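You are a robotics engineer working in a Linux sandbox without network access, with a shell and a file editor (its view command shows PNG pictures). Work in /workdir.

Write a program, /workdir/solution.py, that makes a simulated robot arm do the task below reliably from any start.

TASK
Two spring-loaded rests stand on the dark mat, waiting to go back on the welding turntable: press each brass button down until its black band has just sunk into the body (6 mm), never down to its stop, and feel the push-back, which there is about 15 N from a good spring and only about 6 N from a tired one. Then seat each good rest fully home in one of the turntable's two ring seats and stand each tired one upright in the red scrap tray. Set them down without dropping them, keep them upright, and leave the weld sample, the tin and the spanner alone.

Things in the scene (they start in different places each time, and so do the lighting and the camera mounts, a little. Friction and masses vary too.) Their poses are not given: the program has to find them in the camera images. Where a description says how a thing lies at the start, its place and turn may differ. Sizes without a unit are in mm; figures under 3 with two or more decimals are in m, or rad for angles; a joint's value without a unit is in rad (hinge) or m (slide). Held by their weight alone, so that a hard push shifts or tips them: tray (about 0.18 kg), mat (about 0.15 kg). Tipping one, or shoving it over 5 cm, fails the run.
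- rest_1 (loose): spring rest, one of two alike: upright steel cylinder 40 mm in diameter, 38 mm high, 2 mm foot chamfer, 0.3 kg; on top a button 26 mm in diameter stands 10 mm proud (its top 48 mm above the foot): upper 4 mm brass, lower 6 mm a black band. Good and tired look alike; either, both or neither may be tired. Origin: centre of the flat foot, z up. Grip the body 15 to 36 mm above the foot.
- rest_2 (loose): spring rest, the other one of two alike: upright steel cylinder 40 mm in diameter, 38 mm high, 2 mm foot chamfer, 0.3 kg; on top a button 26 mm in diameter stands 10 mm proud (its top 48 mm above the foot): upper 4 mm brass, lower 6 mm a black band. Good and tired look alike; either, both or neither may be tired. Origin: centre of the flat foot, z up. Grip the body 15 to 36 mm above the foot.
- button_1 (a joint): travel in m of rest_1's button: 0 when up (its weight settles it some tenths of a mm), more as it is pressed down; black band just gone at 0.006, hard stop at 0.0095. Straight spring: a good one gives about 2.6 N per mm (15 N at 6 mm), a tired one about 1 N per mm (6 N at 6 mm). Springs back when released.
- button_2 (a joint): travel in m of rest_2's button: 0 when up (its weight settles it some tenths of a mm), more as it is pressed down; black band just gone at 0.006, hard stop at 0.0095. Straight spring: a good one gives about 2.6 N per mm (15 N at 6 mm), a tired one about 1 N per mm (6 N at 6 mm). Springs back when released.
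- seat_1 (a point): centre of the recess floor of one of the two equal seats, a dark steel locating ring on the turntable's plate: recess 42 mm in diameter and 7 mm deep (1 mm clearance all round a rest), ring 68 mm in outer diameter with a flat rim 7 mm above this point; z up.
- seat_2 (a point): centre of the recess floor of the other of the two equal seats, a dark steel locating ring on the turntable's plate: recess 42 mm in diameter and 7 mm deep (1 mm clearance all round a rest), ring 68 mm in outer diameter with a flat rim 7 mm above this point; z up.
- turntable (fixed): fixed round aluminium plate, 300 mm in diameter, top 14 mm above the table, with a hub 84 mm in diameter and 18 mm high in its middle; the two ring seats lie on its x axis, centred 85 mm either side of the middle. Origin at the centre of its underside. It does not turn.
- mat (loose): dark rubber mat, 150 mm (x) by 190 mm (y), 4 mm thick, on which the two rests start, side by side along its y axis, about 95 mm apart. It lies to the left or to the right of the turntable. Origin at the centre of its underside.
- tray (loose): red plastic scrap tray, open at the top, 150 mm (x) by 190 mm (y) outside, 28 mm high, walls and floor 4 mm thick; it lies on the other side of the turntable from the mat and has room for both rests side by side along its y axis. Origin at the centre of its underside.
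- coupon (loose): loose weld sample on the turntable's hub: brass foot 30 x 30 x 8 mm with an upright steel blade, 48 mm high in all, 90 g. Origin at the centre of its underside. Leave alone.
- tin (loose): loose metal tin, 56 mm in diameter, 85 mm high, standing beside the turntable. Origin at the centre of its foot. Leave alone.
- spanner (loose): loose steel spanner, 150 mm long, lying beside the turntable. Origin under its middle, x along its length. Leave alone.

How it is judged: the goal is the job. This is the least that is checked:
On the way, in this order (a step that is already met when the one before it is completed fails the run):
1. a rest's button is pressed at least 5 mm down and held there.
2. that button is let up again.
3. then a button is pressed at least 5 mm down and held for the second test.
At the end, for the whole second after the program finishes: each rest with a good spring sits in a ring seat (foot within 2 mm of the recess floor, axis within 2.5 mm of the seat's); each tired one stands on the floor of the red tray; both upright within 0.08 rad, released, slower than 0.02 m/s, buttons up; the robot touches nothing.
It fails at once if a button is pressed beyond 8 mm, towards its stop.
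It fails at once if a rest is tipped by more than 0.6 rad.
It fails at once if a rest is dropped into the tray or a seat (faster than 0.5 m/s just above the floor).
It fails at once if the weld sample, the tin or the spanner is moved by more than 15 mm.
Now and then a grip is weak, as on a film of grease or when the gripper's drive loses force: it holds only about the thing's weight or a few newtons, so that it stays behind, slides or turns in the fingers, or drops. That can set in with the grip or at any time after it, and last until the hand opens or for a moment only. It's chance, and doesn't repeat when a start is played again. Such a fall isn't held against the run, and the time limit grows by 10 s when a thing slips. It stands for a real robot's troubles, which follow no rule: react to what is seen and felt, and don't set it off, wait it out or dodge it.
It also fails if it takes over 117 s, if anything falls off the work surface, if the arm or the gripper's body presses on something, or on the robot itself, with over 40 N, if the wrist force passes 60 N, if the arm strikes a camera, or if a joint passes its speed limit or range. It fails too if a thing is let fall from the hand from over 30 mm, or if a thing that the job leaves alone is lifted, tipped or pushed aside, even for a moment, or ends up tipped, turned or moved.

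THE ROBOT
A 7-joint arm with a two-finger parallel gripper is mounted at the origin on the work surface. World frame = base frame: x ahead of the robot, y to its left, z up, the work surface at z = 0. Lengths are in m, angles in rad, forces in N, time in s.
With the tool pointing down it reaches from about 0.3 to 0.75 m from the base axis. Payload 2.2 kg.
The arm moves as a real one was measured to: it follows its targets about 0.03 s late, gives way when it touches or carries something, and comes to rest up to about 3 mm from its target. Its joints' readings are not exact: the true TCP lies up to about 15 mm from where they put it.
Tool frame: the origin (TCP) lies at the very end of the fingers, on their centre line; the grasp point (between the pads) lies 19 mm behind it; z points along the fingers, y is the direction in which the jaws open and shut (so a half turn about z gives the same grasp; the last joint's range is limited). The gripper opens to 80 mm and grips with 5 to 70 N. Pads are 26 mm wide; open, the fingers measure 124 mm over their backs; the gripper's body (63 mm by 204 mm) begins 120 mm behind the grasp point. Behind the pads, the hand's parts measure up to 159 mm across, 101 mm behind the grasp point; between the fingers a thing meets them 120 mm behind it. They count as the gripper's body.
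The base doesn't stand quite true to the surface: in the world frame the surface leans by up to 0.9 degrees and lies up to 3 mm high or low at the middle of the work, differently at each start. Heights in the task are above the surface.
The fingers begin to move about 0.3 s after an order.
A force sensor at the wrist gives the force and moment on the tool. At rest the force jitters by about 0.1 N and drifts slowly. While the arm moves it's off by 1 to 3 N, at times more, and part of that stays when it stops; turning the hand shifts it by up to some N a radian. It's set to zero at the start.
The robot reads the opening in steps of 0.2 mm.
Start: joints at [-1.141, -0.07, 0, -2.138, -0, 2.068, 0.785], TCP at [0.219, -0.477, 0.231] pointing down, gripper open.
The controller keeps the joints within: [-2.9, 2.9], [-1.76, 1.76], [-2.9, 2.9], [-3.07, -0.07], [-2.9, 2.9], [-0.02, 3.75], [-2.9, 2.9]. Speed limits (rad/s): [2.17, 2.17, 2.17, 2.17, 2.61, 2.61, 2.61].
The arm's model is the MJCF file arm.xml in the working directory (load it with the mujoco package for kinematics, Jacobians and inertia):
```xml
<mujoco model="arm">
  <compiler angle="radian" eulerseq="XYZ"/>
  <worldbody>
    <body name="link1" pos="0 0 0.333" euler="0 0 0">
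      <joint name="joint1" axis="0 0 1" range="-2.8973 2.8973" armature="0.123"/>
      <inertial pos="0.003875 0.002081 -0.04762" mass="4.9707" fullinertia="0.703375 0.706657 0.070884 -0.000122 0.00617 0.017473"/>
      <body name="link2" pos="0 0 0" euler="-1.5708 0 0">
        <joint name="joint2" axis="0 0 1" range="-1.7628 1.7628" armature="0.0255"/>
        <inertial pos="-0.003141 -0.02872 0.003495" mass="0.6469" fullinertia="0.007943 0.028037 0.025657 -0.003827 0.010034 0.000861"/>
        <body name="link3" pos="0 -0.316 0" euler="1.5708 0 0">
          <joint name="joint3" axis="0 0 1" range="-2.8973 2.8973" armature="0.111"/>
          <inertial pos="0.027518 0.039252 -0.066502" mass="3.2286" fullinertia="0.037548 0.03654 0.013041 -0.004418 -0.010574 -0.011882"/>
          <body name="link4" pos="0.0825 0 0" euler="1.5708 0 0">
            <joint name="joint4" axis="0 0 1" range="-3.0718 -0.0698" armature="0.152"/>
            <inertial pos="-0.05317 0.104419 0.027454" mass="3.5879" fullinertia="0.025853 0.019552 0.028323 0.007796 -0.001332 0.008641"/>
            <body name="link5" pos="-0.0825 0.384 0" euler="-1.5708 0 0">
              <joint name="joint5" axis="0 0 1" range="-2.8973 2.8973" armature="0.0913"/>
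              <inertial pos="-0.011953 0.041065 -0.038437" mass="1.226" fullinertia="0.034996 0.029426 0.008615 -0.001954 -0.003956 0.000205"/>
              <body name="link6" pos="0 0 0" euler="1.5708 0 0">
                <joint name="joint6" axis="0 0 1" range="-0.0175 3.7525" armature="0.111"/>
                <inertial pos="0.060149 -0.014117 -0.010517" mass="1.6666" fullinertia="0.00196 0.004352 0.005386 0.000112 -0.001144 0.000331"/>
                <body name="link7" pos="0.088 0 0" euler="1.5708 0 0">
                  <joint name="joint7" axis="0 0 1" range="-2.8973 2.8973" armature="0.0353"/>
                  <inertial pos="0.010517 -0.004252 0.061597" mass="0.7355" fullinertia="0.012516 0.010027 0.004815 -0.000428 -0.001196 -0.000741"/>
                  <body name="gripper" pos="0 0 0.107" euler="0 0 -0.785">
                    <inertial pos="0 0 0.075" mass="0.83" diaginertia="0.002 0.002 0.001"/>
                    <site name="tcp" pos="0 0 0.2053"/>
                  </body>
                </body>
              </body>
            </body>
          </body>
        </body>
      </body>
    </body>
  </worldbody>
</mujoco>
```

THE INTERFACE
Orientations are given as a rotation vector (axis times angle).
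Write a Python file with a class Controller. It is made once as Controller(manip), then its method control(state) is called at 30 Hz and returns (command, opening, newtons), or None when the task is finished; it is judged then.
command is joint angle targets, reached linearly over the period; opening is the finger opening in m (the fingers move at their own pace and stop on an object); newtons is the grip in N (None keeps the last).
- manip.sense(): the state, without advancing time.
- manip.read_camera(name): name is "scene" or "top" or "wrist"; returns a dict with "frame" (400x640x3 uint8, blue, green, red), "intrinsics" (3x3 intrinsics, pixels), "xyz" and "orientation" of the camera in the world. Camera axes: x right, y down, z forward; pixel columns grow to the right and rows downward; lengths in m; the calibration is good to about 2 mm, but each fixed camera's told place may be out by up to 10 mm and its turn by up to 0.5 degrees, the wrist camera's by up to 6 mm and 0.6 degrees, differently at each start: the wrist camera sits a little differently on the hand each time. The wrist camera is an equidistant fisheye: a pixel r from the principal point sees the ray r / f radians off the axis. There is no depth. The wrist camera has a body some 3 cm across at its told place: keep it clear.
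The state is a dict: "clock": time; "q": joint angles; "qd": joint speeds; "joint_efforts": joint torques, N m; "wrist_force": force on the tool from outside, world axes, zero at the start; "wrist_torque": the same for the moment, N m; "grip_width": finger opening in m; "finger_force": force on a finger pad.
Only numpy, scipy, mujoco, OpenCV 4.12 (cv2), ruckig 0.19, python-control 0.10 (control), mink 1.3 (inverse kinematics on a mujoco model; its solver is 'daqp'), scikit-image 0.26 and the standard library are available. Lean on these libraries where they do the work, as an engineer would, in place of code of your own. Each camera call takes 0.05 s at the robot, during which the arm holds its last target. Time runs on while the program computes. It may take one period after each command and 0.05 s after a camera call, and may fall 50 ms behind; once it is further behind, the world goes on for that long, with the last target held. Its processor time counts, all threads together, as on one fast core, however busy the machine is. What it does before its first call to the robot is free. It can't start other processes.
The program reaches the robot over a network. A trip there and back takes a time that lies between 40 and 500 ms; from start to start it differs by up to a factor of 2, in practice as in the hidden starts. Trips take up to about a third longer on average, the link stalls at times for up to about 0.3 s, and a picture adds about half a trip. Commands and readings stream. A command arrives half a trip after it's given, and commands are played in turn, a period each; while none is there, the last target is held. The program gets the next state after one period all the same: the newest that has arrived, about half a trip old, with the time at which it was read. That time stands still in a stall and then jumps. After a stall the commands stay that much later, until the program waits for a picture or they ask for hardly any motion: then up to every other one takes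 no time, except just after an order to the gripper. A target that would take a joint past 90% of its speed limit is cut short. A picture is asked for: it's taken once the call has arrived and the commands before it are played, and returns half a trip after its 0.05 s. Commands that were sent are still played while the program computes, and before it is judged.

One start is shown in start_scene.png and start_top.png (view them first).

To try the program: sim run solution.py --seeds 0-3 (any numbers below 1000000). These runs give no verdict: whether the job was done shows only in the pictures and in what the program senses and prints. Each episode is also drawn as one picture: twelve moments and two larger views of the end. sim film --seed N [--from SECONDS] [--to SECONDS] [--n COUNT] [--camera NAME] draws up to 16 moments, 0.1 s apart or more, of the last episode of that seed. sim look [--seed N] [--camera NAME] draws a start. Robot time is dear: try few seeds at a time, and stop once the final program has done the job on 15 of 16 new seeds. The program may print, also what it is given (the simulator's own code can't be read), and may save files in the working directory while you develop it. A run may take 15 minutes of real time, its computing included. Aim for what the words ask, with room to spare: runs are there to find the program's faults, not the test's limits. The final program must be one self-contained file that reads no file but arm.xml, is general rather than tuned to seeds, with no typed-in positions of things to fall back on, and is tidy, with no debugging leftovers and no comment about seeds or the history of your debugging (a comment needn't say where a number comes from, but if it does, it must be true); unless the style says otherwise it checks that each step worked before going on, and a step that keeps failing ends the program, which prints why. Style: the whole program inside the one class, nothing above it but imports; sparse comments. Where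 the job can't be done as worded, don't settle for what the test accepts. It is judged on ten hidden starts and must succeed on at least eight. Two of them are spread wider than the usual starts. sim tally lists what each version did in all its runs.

View /workdir/start_scene.png

View /workdir/start_top.png

```bash
cd /workdir; ls -la; sim --help; sim run --help; sim look --help; sim film --help; nproc; python --version
```

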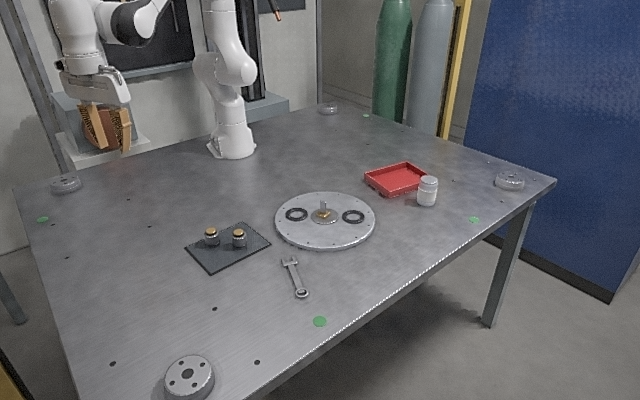

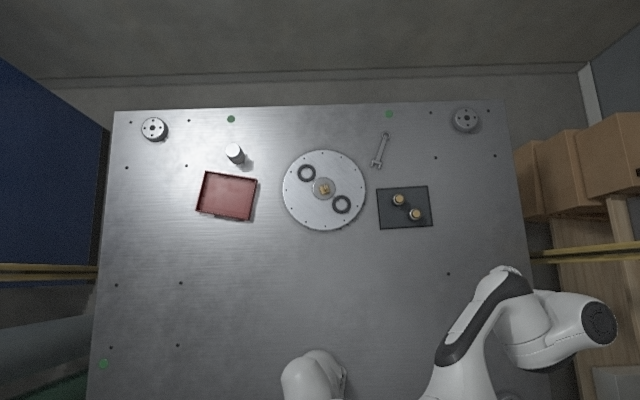

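```text
total 688
drwxr-xr-x  3 agent agent   4096 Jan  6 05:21 .
drwxr-xr-x 23 root  root    4096 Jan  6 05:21 ..
-rw-r--r--  1 agent agent   2538 Jan  1  1970 arm.xml
drwxr-xr-x  2 agent agent   4096 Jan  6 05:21 pics
-rw-r--r--  1 agent agent 370898 Jan  1  1970 start_scene.png
-rw-r--r--  1 agent agent 313536 Jan  1  1970 start_top.png
usage: sim [-h] {run,look,film,tally} ...

positional arguments:
  {run,look,film,tally}

options:
  -h, --help            show this help message and exit
usage: sim run [-h] [--seeds SEEDS] [--film] program

positional arguments:
  program

options:
  -h, --help     show this help message and exit
  --seeds SEEDS
  --film
usage: sim look [-h] [--seed SEED] [--camera CAMERA]

options:
  -h, --help       show this help message and exit
  --seed SEED
  --camera CAMERA
usage: sim film [-h] [--seed SEED] [--from START] [--to STOP] [--n N]
                [--camera CAMERA]

options:
  -h, --help       show this help message and exit
  --seed SEED
  --from START
  --to STOP
  --n N
  --camera CAMERA
4
Python 3.13.15
```

```bash
cd /workdir; for s in 1 2 3 4 5 6; do sim look --seed $s --camera top; done; sim look --seed 1 --camera wrist; ls pics; sim tally
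```

```text
picture: /workdir/pics/look_1.png
picture: /workdir/pics/look_2.png
picture: /workdir/pics/look_3.png
picture: /workdir/pics/look_4.png
picture: /workdir/pics/look_5.png
picture: /workdir/pics/look_6.png
picture: /workdir/pics/look_7.png
look_1.png
look_2.png
look_3.png
look_4.png
look_5.png
look_6.png
look_7.png
no runs yet
```

```bash
cd /workdir; python -c "
import cv2,numpy as np
im=[cv2.imread(f'pics/look_{i}.png') for i in range(1,7)]
print(im[0].shape)
cv2.imwrite('m.png',np.vstack([np.hstack(im[i:i+2]) for i in (0,2,4)]))"
```

View /workdir/m.png

View /workdir/pics/look_7.png

```text
(400, 640, 3)
```

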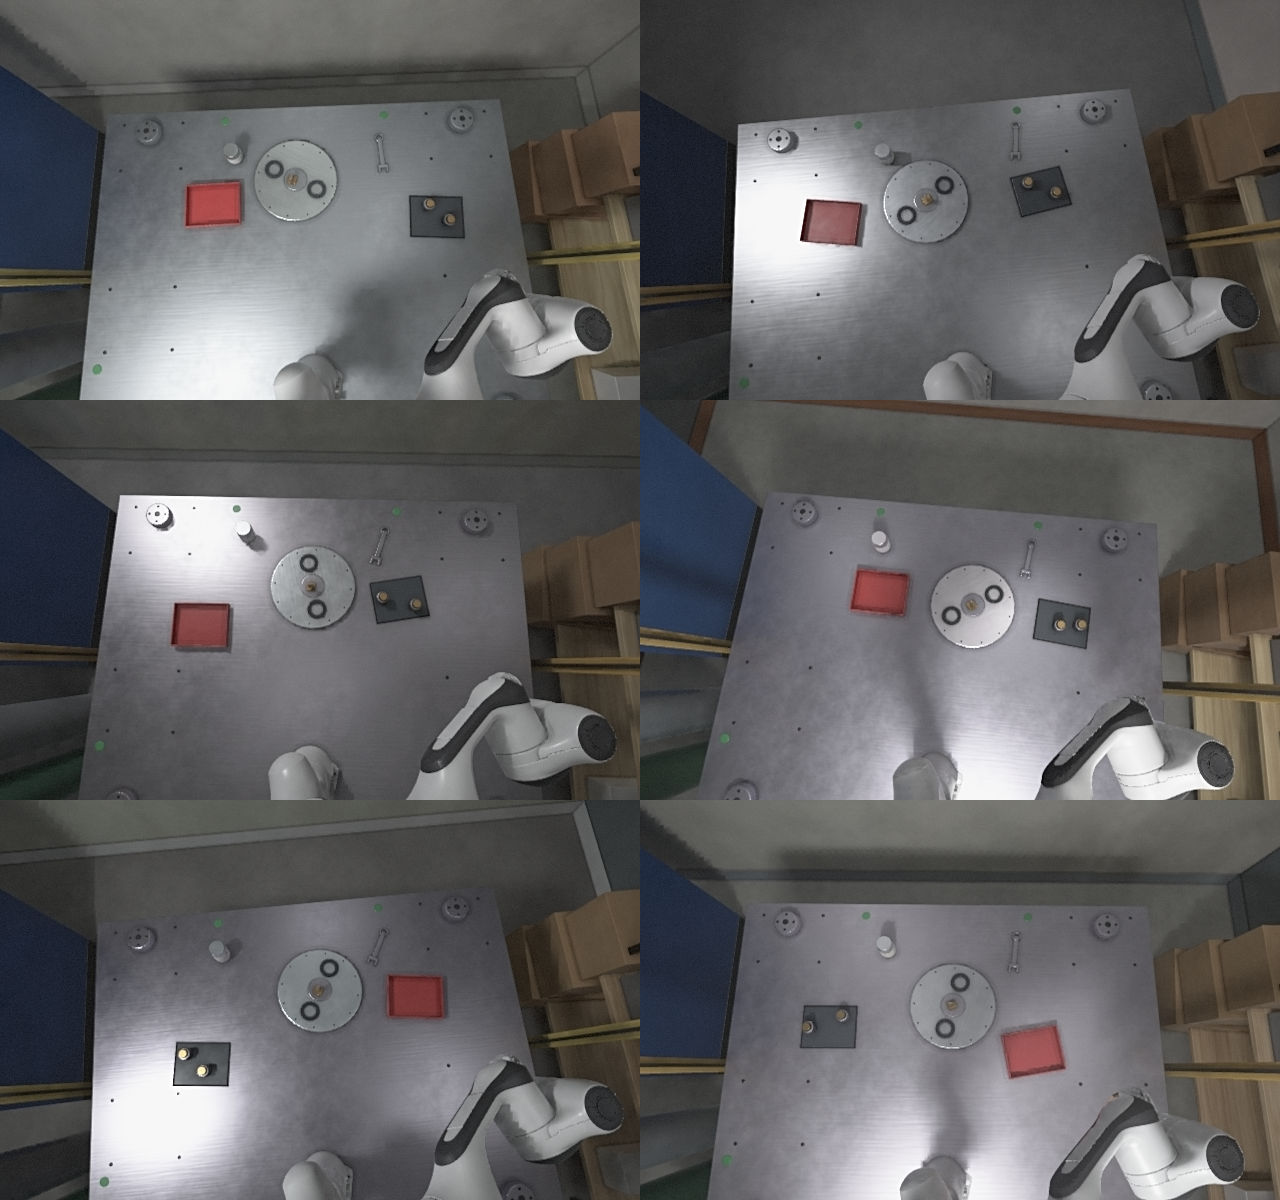

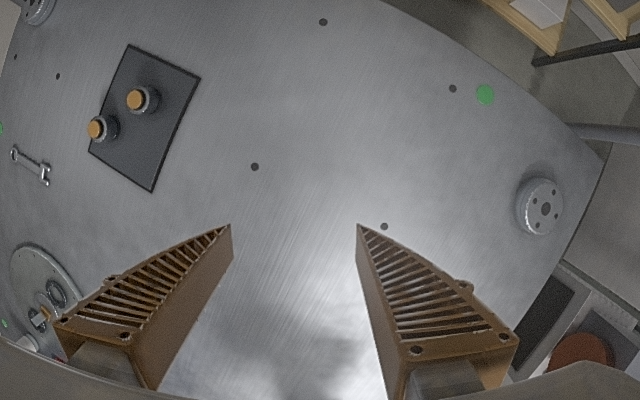

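```bash
cd /workdir; mkdir -p d; cat > probe0.py <<'E'
import numpy as np, pickle, time, os
class Controller:
    def __init__(s, m):
        s.m=m; s.n=0; s.st=m.sense(); s.D={'st':s.st}
        for c in ('top','scene','wrist'):
            s.D[c]=m.read_camera(c); print(c, m.sense()['clock'])
        i=len([f for f in os.listdir('d') if f.startswith('p0')])
        pickle.dump(s.D,open(f'd/p0_{time.time():.3f}.pkl','wb'))
        np.set_printoptions(precision=4,suppress=True)
        for c in ('top','scene','wrist'): print({k:v for k,v in s.D[c].items() if k!='frame'})
        print(s.st)
    def control(s, st):
        s.n+=1
        print(round(st['clock'],3),end=' ')
        if s.n>12: return None
        return s.st['q'],0.08,None
E
time sim run probe0.py --seeds 1-3; ls d pics
```

```text
seed 1: ran (2.93 s)
  peaks (forces smoothed over 0.04 s; joint_speed as a share of its limit): {'wrist_N': 0.07, 'joint_speed': 0.0}
  printed:
    top 0.2667
    scene 0.6
    wrist 0.95
    {'intrinsics': array([[346.4594,   0.    , 317.2894],
           [  0.    , 346.4594, 197.8456],
           [  0.    ,   0.    ,   1.    ]]), 'xyz': array([ 0.3295, -0.0263,  1.2124]), 'orientation': array([-2.0676,  2.1535, -0.2089])}
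    {'intrinsics': array([[394.6736,   0.    , 317.7214],
           [  0.    , 394.6736, 198.2441],
           [  0.    ,   0.    ,   1.    ]]), 'xyz': array([ 1.3513, -0.6847,  0.6672]), 'orientation': array([-1.9655, -0.9122,  0.5074])}
    {'intrinsics': array([[309.7069,   0.    , 320.6102],
           [  0.    , 309.7069, 199.5117],
           [  0.    ,   0.    ,   1.    ]]), 'xyz': array([ 0.2356, -0.5463,  0.4164]), 'orientation': array([ 0.6532, -2.9963, -0.3695])}
    {'clock': 0.0, 'q': array([-1.141 , -0.0708,  0.    , -2.1399,  0.    ,  2.0677,  0.785 ]), 'qd': array([-0.0008, -0.0008,  0.0011,  0.0007,  0.0006,  0.0009,  0.0003]), 'joint_efforts': array([  0.3166, -27.6806,   0.2604,  23.4522,   0.5765,   2.6588,
            -0.0715]), 'wrist_force': array([0., 0., 0.]), 'wrist_torque': array([ 0.0026, -0.006 ,  0.0018]), 'finger_force': 0.0, 'grip_width': 0.080456}
    0.95 0.967 1.0 1.033 1.125 1.15 1.183 1.233 1.267 1.3 1.3 1.325 1.358 
seed 2: ran (2.73 s)
  peaks (forces smoothed over 0.04 s; joint_speed as a share of its limit): {'wrist_N': 0.07, 'joint_speed': 0.0}
  printed:
    top 0.2583
    scene 0.55
    wrist 0.8333
    {'intrinsics': array([[346.4594,   0.    , 317.2894],
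           [  0.    , 346.4594, 197.8456],
           [  0.    ,   0.    ,   1.    ]]), 'xyz': array([ 0.3262, -0.0249,  1.2181]), 'orientation': array([-1.9958,  2.2141, -0.2313])}
    {'intrinsics': array([[394.6736,   0.    , 317.7214],
           [  0.    , 394.6736, 198.2441],
           [  0.    ,   0.    ,   1.    ]]), 'xyz': array([ 1.3546, -0.6628,  0.6954]), 'orientation': array([-1.9908, -0.9434,  0.5167])}
    {'intrinsics': array([[309.7069,   0.    , 320.6102],
           [  0.    , 309.7069, 199.5117],
           [  0.    ,   0.    ,   1.    ]]), 'xyz': array([ 0.2356, -0.5463,  0.4164]), 'orientation': array([ 0.6533, -2.9963, -0.3695])}
    {'clock': 0.0, 'q': array([-1.141 , -0.0708,  0.    , -2.1399, -0.    ,  2.0678,  0.785 ]), 'qd': array([ 0.0006, -0.0003,  0.0008, -0.0007,  0.0006,  0.0003,  0.0004]), 'joint_efforts': array([ -0.2074, -27.5824,  -0.3073,  23.4697,   0.5622,   2.6654,
            -0.0753]), 'wrist_force': array([0., 0., 0.]), 'wrist_torque': array([ 0.0007,  0.0034, -0.0019]), 'finger_force': 0.0, 'grip_width': 0.080456}
    0.833 0.85 0.867 0.9 0.975 1.0 1.033 1.075 1.108 1.142 1.175 1.183 1.208 
seed 3: ran (3.13 s)
  peaks (forces smoothed over 0.04 s; joint_speed as a share of its limit): {'wrist_N': 0.06, 'joint_speed': 0.0}
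  printed:
    top 0.3083
    scene 0.7167
    wrist 1.0917
    {'intrinsics': array([[346.4594,   0.    , 317.2894],
           [  0.    , 346.4594, 197.8456],
           [  0.    ,   0.    ,   1.    ]]), 'xyz': array([ 0.3239, -0.0341,  1.2134]), 'orientation': array([-2.137 ,  2.0894, -0.1988])}
    {'intrinsics': array([[394.6736,   0.    , 317.7214],
           [  0.    , 394.6736, 198.2441],
           [  0.    ,   0.    ,   1.    ]]), 'xyz': array([ 1.3465, -0.6732,  0.7086]), 'orientation': array([-1.9992, -0.9575,  0.4949])}
    {'intrinsics': array([[309.7069,   0.    , 320.6102],
           [  0.    , 309.7069, 199.5117],
           [  0.    ,   0.    ,   1.    ]]), 'xyz': array([ 0.2356, -0.5463,  0.4164]), 'orientation': array([ 0.6533, -2.9963, -0.3695])}
    {'clock': 0.0, 'q': array([-1.141 , -0.0708,  0.    , -2.1399,  0.    ,  2.0677,  0.785 ]), 'qd': array([ 0.0001,  0.0004, -0.0002, -0.0003, -0.0001, -0.0001, -0.0002]), 'joint_efforts': array([ -0.4343, -27.8674,  -0.5569,  23.3915,   0.5534,   2.6453,
            -0.0649]), 'wrist_force': array([0., 0., 0.]), 'wrist_torque': array([-0.0017, -0.0024, -0.0037]), 'finger_force': 0.0, 'grip_width': 0.080456}
    1.092 1.125 1.183 1.217 1.275 1.308 1.342 1.375 1.408 1.442 1.475 1.508 1.542 
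seed 1 drawn, picture: /workdir/pics/film_3_1.png
seed 2 drawn, picture: /workdir/pics/film_3_2.png
seed 3 drawn, picture: /workdir/pics/film_3_3.png
3 run
d:
p0_1799212959.542.pkl
p0_1799212959.584.pkl
p0_1799212959.699.pkl

pics:
film_3_1.png
film_3_2.png
film_3_3.png
look_1.png
look_2.png
look_3.png
look_4.png
look_5.png
look_6.png
look_7.png

real	0m5.160s
user	0m0.023s
sys	0m0.004s
```

```bash
cd /workdir; cat > a0.py <<'E'
import numpy as np, pickle, glob, cv2, mujoco
from scipy.spatial.transform import Rotation as R
np.set_printoptions(precision=4,suppress=True)
m=mujoco.MjModel.from_xml_path('arm.xml'); d=mujoco.MjData(m)
ims=[]
for f in sorted(glob.glob('d/p0*')):
    D=pickle.load(open(f,'rb'))
    d.qpos[:]=D['st']['q']; mujoco.mj_kinematics(m,d)
    p=d.site_xpos[0]; Rt=d.site_xmat[0].reshape(3,3)
    w=D['wrist']; Rc=R.from_rotvec(w['orientation']).as_matrix()
    print(p,Rt,Rt.T@(w['xyz']-p),Rt.T@Rc,sep='\n')
    t=D['top']; Rc=R.from_rotvec(t['orientation']).as_matrix()
    X,Y=np.meshgrid(np.arange(.9,.15,-.0015),np.arange(.65,-.65,-.0015),indexing='ij')
    P=(np.dstack([X,Y,0*X+.02])-t['xyz'])@Rc
    uv=(P/P[...,2:])@t['intrinsics'].T
    ims.append(cv2.remap(t['frame'],uv[...,0].astype('f'),uv[...,1].astype('f'),cv2.INTER_CUBIC))
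cv2.imwrite('m.png',np.vstack(ims))
E
python a0.py
```

View /workdir/m.png

```text
[ 0.2185 -0.4766  0.2306]
[[ 0.4168 -0.909  -0.0006]
 [-0.909  -0.4168  0.0012]
 [-0.0013  0.     -1.    ]]
[ 0.0703  0.0135 -0.1859]
[[-0.0005 -0.9703 -0.2418]
 [ 1.     -0.0006  0.0004]
 [-0.0005 -0.2418  0.9703]]
[ 0.2185 -0.4766  0.2306]
[[ 0.4167 -0.909  -0.0005]
 [-0.909  -0.4167  0.0012]
 [-0.0013 -0.     -1.    ]]
[ 0.0703  0.0135 -0.1859]
[[-0.0004 -0.9703 -0.2418]
 [ 1.     -0.0006  0.0004]
 [-0.0005 -0.2418  0.9703]]
[ 0.2185 -0.4766  0.2306]
[[ 0.4167 -0.909  -0.0005]
 [-0.909  -0.4167  0.0012]
 [-0.0013 -0.     -1.    ]]
[ 0.0703  0.0135 -0.1859]
[[-0.0004 -0.9703 -0.2418]
 [ 1.     -0.0005  0.0004]
 [-0.0006 -0.2418  0.9703]]
```

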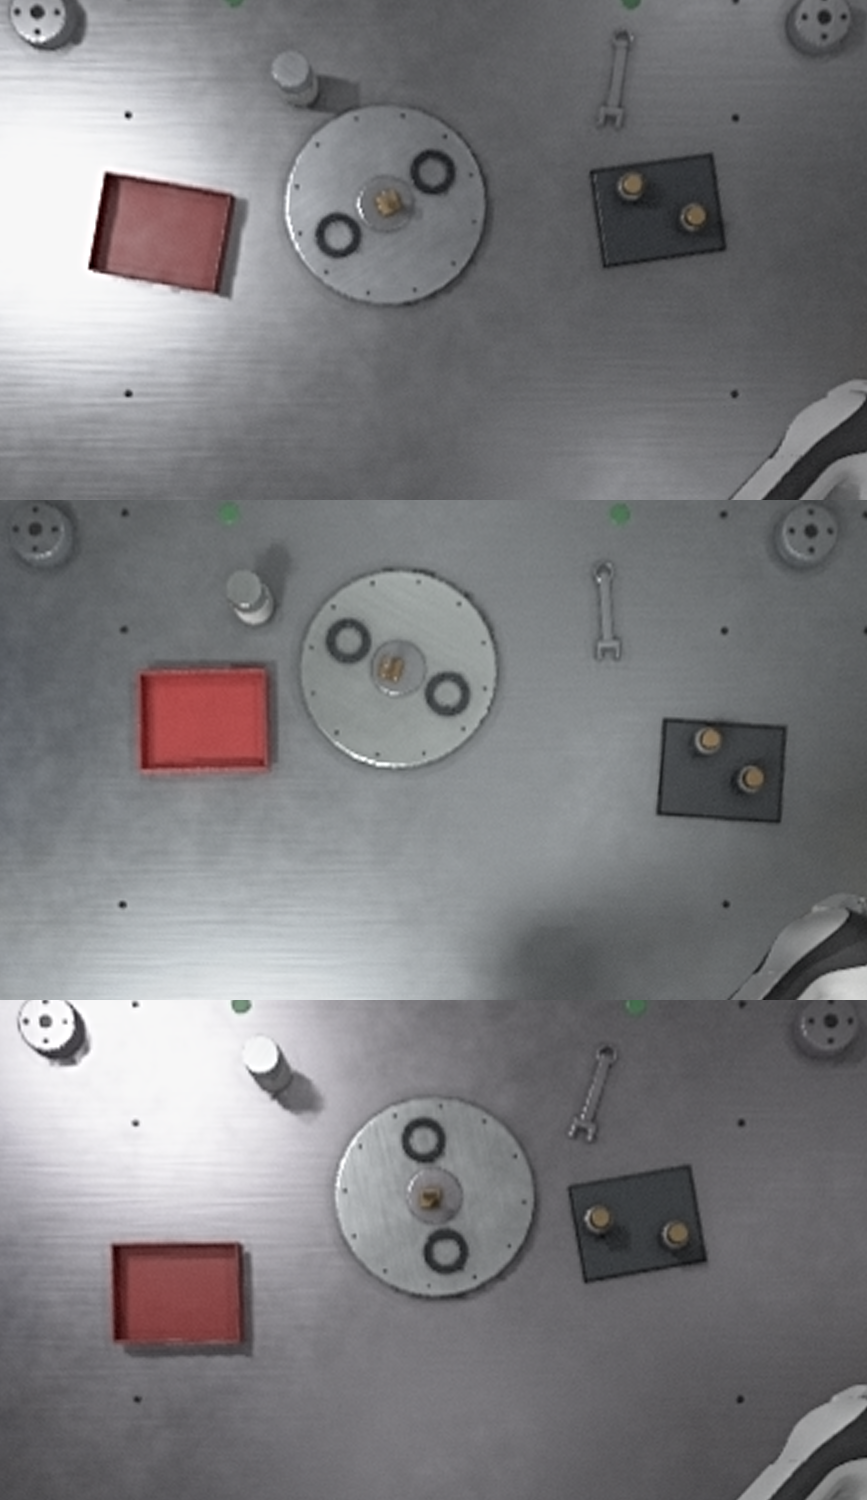

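```bash
cd /workdir; cat > base.py <<'E'
import cv2
import mink
import mujoco
import numpy as np
import ruckig
from scipy.optimize import least_squares
from scipy.spatial.transform import Rotation
import pickle, time

class Base:
    DT = 1 / 30
    def __init__(self, manip):
        self.manip = manip
        self.model = mujoco.MjModel.from_xml_path("arm.xml")
        self.data = mujoco.MjData(self.model)
        self.config = mink.Configuration(self.model)
        self.tcp_task = mink.FrameTask("tcp", "site", 1.0, 1.0)
        self.posture = mink.PostureTask(self.model, cost=[0, 0, 0.05, 0, 0, 0, 0])
        self.posture.set_target(np.zeros(7))
        self.state = manip.sense()
        self.q = np.array(self.state["q"])
        p, r = self.fk(self.q)
        self.goal = np.append(p, np.arctan2(r[1, 0], r[0, 0]))
        self.opening, self.newtons = 0.08, 40.0
        self.L=[]; self.P=[]
        self.job = self.run()
    def control(self, state):
        self.state = state
        try: next(self.job)
        except StopIteration:
            pickle.dump((self.L,self.P),open(f'd/{self.NAME}_{self.tag}.pkl','wb'))
            return None
        self.L.append((state,self.goal.copy(),self.fk(state['q'])[0],self.opening))
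        return self.q, self.opening, self.newtons
    def fk(self, q):
        self.data.qpos[:] = q
        mujoco.mj_kinematics(self.model, self.data)
        return self.data.site_xpos[0].copy(), self.data.site_xmat[0].reshape(3, 3).copy()
    def aim(self, goal):
        self.goal = np.array(goal, float)
        turn = mink.SO3.from_z_radians(goal[3]) @ mink.SO3.from_x_radians(np.pi)
        self.tcp_task.set_target(mink.SE3.from_rotation_and_translation(turn, self.goal[:3]))
        self.config.update(self.q)
        for _ in range(2):
            v = mink.solve_ik(self.config, [self.tcp_task, self.posture], 1.0, "daqp", 1e-8)
            self.config.integrate_inplace(v, 1.0)
        self.q = self.config.q
    def move(self, goal, speed=0.35, accel=0.8):
        start = self.goal.copy(); step = np.asarray(goal) - start
        span = max(np.linalg.norm(step[:3]), abs(step[3]) * 0.25, 1e-6)
        i = ruckig.InputParameter(1); i.target_position=[span]; i.max_velocity=[speed]; i.max_acceleration=[accel]; i.max_jerk=[accel*6]
        t = ruckig.Trajectory(1); ruckig.Ruckig(1).calculate(i,t)
        for k in range(1,int(t.duration/self.DT)+2):
            self.aim(start+step*t.at_time(min(k*self.DT,t.duration))[0][0]/span); yield
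    def wait(self, s):
        for _ in range(round(s/self.DT)): yield
    def snap(self,name='wrist',tag=''):
        v=self.manip.read_camera(name); v['name']=name; v['tag']=tag; v['state']=self.manip.sense(); v['goal']=self.goal.copy(); v['i']=len(self.L)
        self.P.append(v); return v
    def plan_view(self, v, z, res=0.002):
        x,y=np.meshgrid(np.arange(.2,.86,res),np.arange(-.66,.66,res),indexing='ij')
        P=((np.dstack([x,y,0*x+z])-v['xyz'])@Rotation.from_rotvec(v['orientation']).as_matrix())
        uv=((P/P[...,2:])@v['intrinsics'].T).astype('f')
        return cv2.remap(v['frame'],uv[...,0],uv[...,1],cv2.INTER_LINEAR), lambda c,r: np.array([.2+r*res,-.66+c*res,z])
    def survey(self,v):
        im,w=self.plan_view(v,.021)
        g=np.log(cv2.cvtColor(im,cv2.COLOR_BGR2GRAY).astype('f')+10)
        r=np.hypot(*np.mgrid[-22:23,-22:23])*2
        k=lambda a,b:cv2.filter2D(g,-1,(((r>=a)&(r<b))/((r>=a)&(r<b)).sum()).astype('f'))
        s=np.minimum(k(0,16),k(38,44))-k(23,32)
        seats=[]
        for _ in range(2):
            _,m,_,c=cv2.minMaxLoc(s); seats.append(w(*c)); cv2.circle(s,c,20,0,-1)
        im,w=self.plan_view(v,.052)
        h=cv2.cvtColor(im,cv2.COLOR_BGR2HSV)
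        n,_,st,ce=cv2.connectedComponentsWithStats(cv2.inRange(h,(9,70,70),(30,255,255)))
        rests=[w(*c) for c,a in zip(ce,st) if 60<a[4]<300 and np.linalg.norm((w(*c)-np.mean(seats,0))[:2])>.16 and w(*c)[0]>.3]
        im,w=self.plan_view(v,.028)
        h=cv2.cvtColor(im,cv2.COLOR_BGR2HSV)
        m=cv2.inRange(h,(0,70,30),(7,255,255))|cv2.inRange(h,(168,70,30),(180,255,255))
        c=max(cv2.findContours(m,cv2.RETR_EXTERNAL,cv2.CHAIN_APPROX_SIMPLE)[0],key=cv2.contourArea)
        rc=cv2.minAreaRect(c)
        print(seats,rests,w(*rc[0]),rc)
        self.tag='%d'%(v['xyz'][0]*1e4)
        return seats,rests,w(*rc[0])
E
cat base.py > probe1.py; cat >> probe1.py <<'E'
class Controller(Base):
    NAME='p1'
    def run(s):
        np.set_printoptions(precision=4,suppress=True)
        s.snap(tag='start')
        seats,rests,tray=s.survey(s.snap('top'))
        s.opening=0
        r=rests[0]
        for yaw in (-1,0,1):
            yield from s.move([r[0],r[1],.12,yaw]); yield from s.wait(.3); s.snap(tag='r')
        yield from s.move([r[0],r[1],.08,0]); yield from s.wait(.3); s.snap(tag='r')
        for i in range(4):
            yield from s.move(s.goal+[0,0,-.002,0],.01); yield from s.wait(.6)
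        yield from s.move(s.goal+[0,0,.02,0],.01); yield from s.wait(.6)
        yield from s.move(s.goal+[0,0,-.02,0],.005); yield from s.wait(.6)
        s.snap(tag='r')
        s.opening=.08
        yield from s.move([r[0],r[1],.13,0]); yield from s.wait(.3); s.snap(tag='r')
        for r in seats:
            yield from s.move([r[0],r[1],.13,0]); yield from s.wait(.3); s.snap(tag='s')
        yield from s.move([r[0],r[1],.06,0]); yield from s.wait(.3); s.snap(tag='s')
        yield from s.move([r[0],r[1],.13,0])
        yield from s.move([tray[0],tray[1],.13,0]); yield from s.wait(.3); s.snap(tag='t')
E
sim run probe1.py --seeds 1; ls d
cat > show.py <<'E'
import pickle,sys,cv2,numpy as np
L,P=pickle.load(open(sys.argv[1],'rb'))[:2]
idx=[int(a) for a in sys.argv[2:]] or range(len(P))
ims=[P[i]['frame'].copy() for i in idx]
for i,im in zip(idx,ims): cv2.putText(im,f"{i} {P[i].get('tag','')}",(5,20),0,.7,(0,255,255),2)
while len(ims)%3: ims.append(0*ims[0])
cv2.imwrite('m.png',np.vstack([np.hstack(ims[i:i+3]) for i in range(0,len(ims),3)]))
E
python show.py d/p1_*.pkl; python -c "import matplotlib"
```

View /workdir/m.png

```text
seed 1: ran (31.77 s, 0.07 s of it while the program computed)
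  peaks (forces smoothed over 0.04 s; joint_speed as a share of its limit): {'wrist_N': 2.65, 'joint_speed': 0.56}
  printed:
    [array([ 0.61 , -0.02 ,  0.021]), array([0.688, 0.128, 0.021])] [array([ 0.4782, -0.4668,  0.052 ]), array([ 0.5353, -0.4045,  0.052 ])] [0.571 0.342 0.028] ((501.0, 185.5), (79.0, 98.0), 90.0)
seed 1 drawn, picture: /workdir/pics/film_4_1.png
1 run
p0_1799212959.542.pkl
p0_1799212959.584.pkl
p0_1799212959.699.pkl
p1_3295.pkl
```

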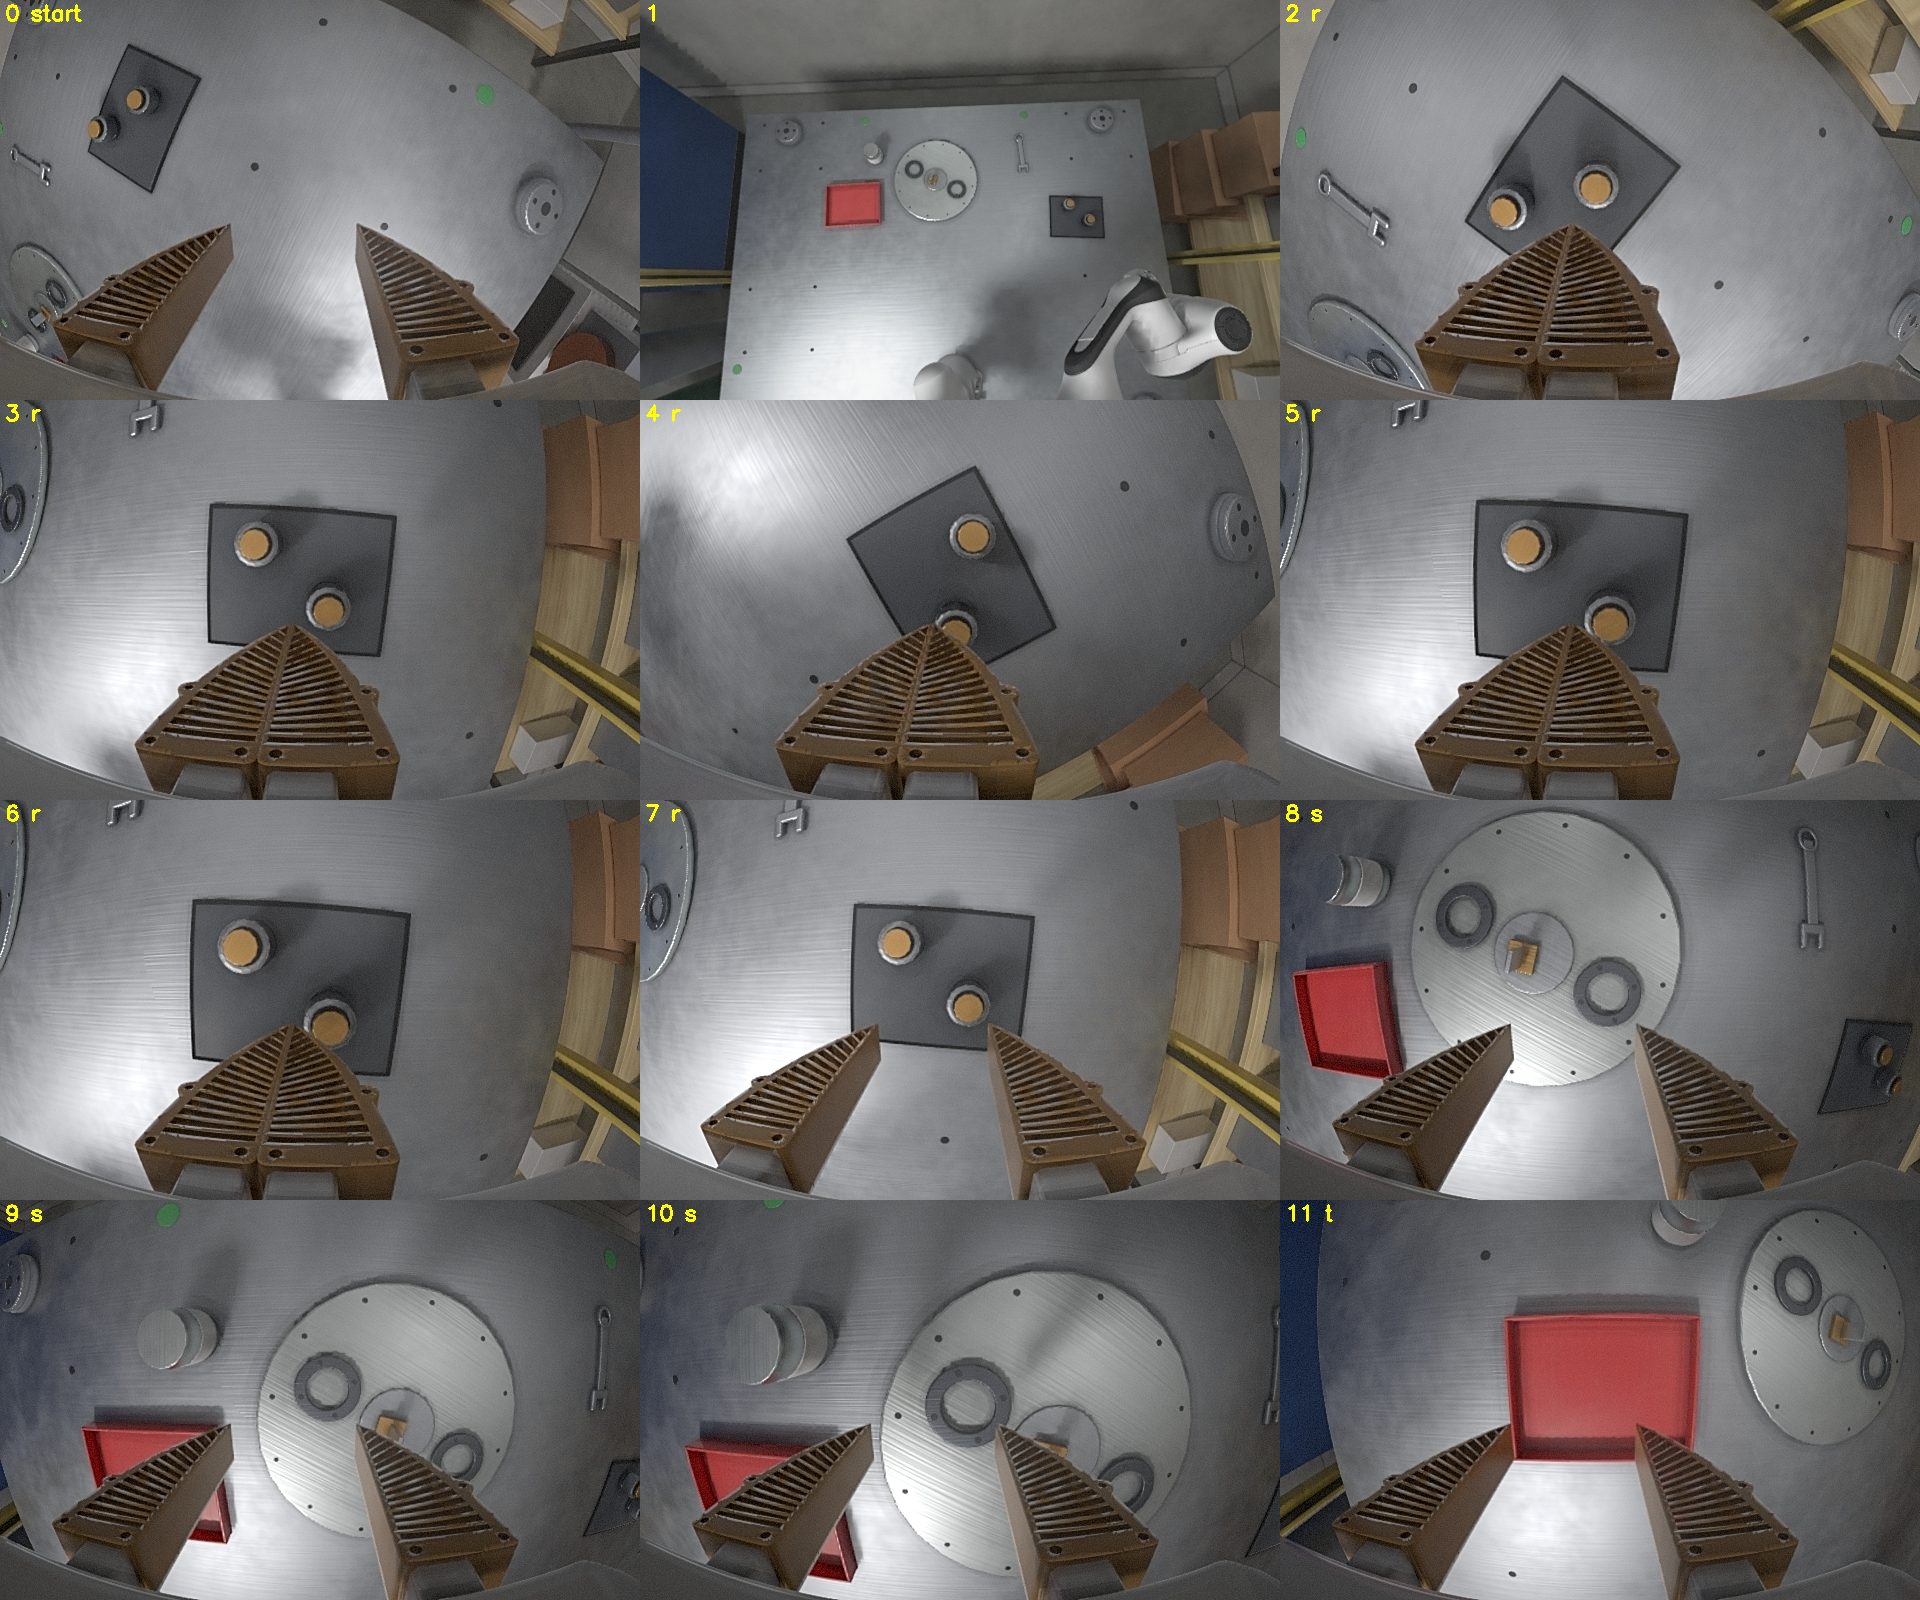

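```bash
cd /workdir; cat > plot.py <<'E'
import pickle,sys,numpy as np,matplotlib; matplotlib.use('Agg'); import matplotlib.pyplot as plt
L,P=pickle.load(open(sys.argv[1],'rb'))[:2]
t=np.array([l[0]['clock'] for l in L]); F=np.array([l[0]['wrist_force'] for l in L]); g=np.array([l[1] for l in L]); p=np.array([l[2] for l in L])
a,b=(float(sys.argv[2]),float(sys.argv[3])) if len(sys.argv)>2 else (0,999)
k=(t>=a)&(t<=b)
f,ax=plt.subplots(5,1,figsize=(16,13),sharex=True)
ax[0].plot(t[k],F[k]); ax[1].plot(t[k],g[k,2]*1e3,t[k],p[k,2]*1e3); ax[2].plot(t[k],np.clip((p-g[:,:3])[k]*1e3,-6,6))
ax[3].plot(t[k],(p[k,:2]-p[k,:2][-1])*1e3); ax[4].plot(t[k],np.array([[l[0]['grip_width']*1e3,l[0]['finger_force']] for l in L])[k])
for x,n in zip(ax,['F','z','err','xy','grip']): x.grid(); x.set_ylabel(n)
plt.tight_layout(); plt.savefig('p.png',dpi=90)
E
python plot.py d/p1_3295.pkl; python -c "
import pickle,cv2,numpy as np
L,P=pickle.load(open('d/p1_3295.pkl','rb'))
z=lambda i,x,y:cv2.resize(P[i]['frame'][y:y+120,x:x+160],None,fx=5,fy=5,interpolation=cv2.INTER_CUBIC)
cv2.imwrite('m.png',np.vstack([np.hstack([z(6,200,110),z(6,240,170)]),np.hstack([z(10,250,140),z(7,220,170)])]))"
```

View /workdir/p.png

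View /workdir/m.png

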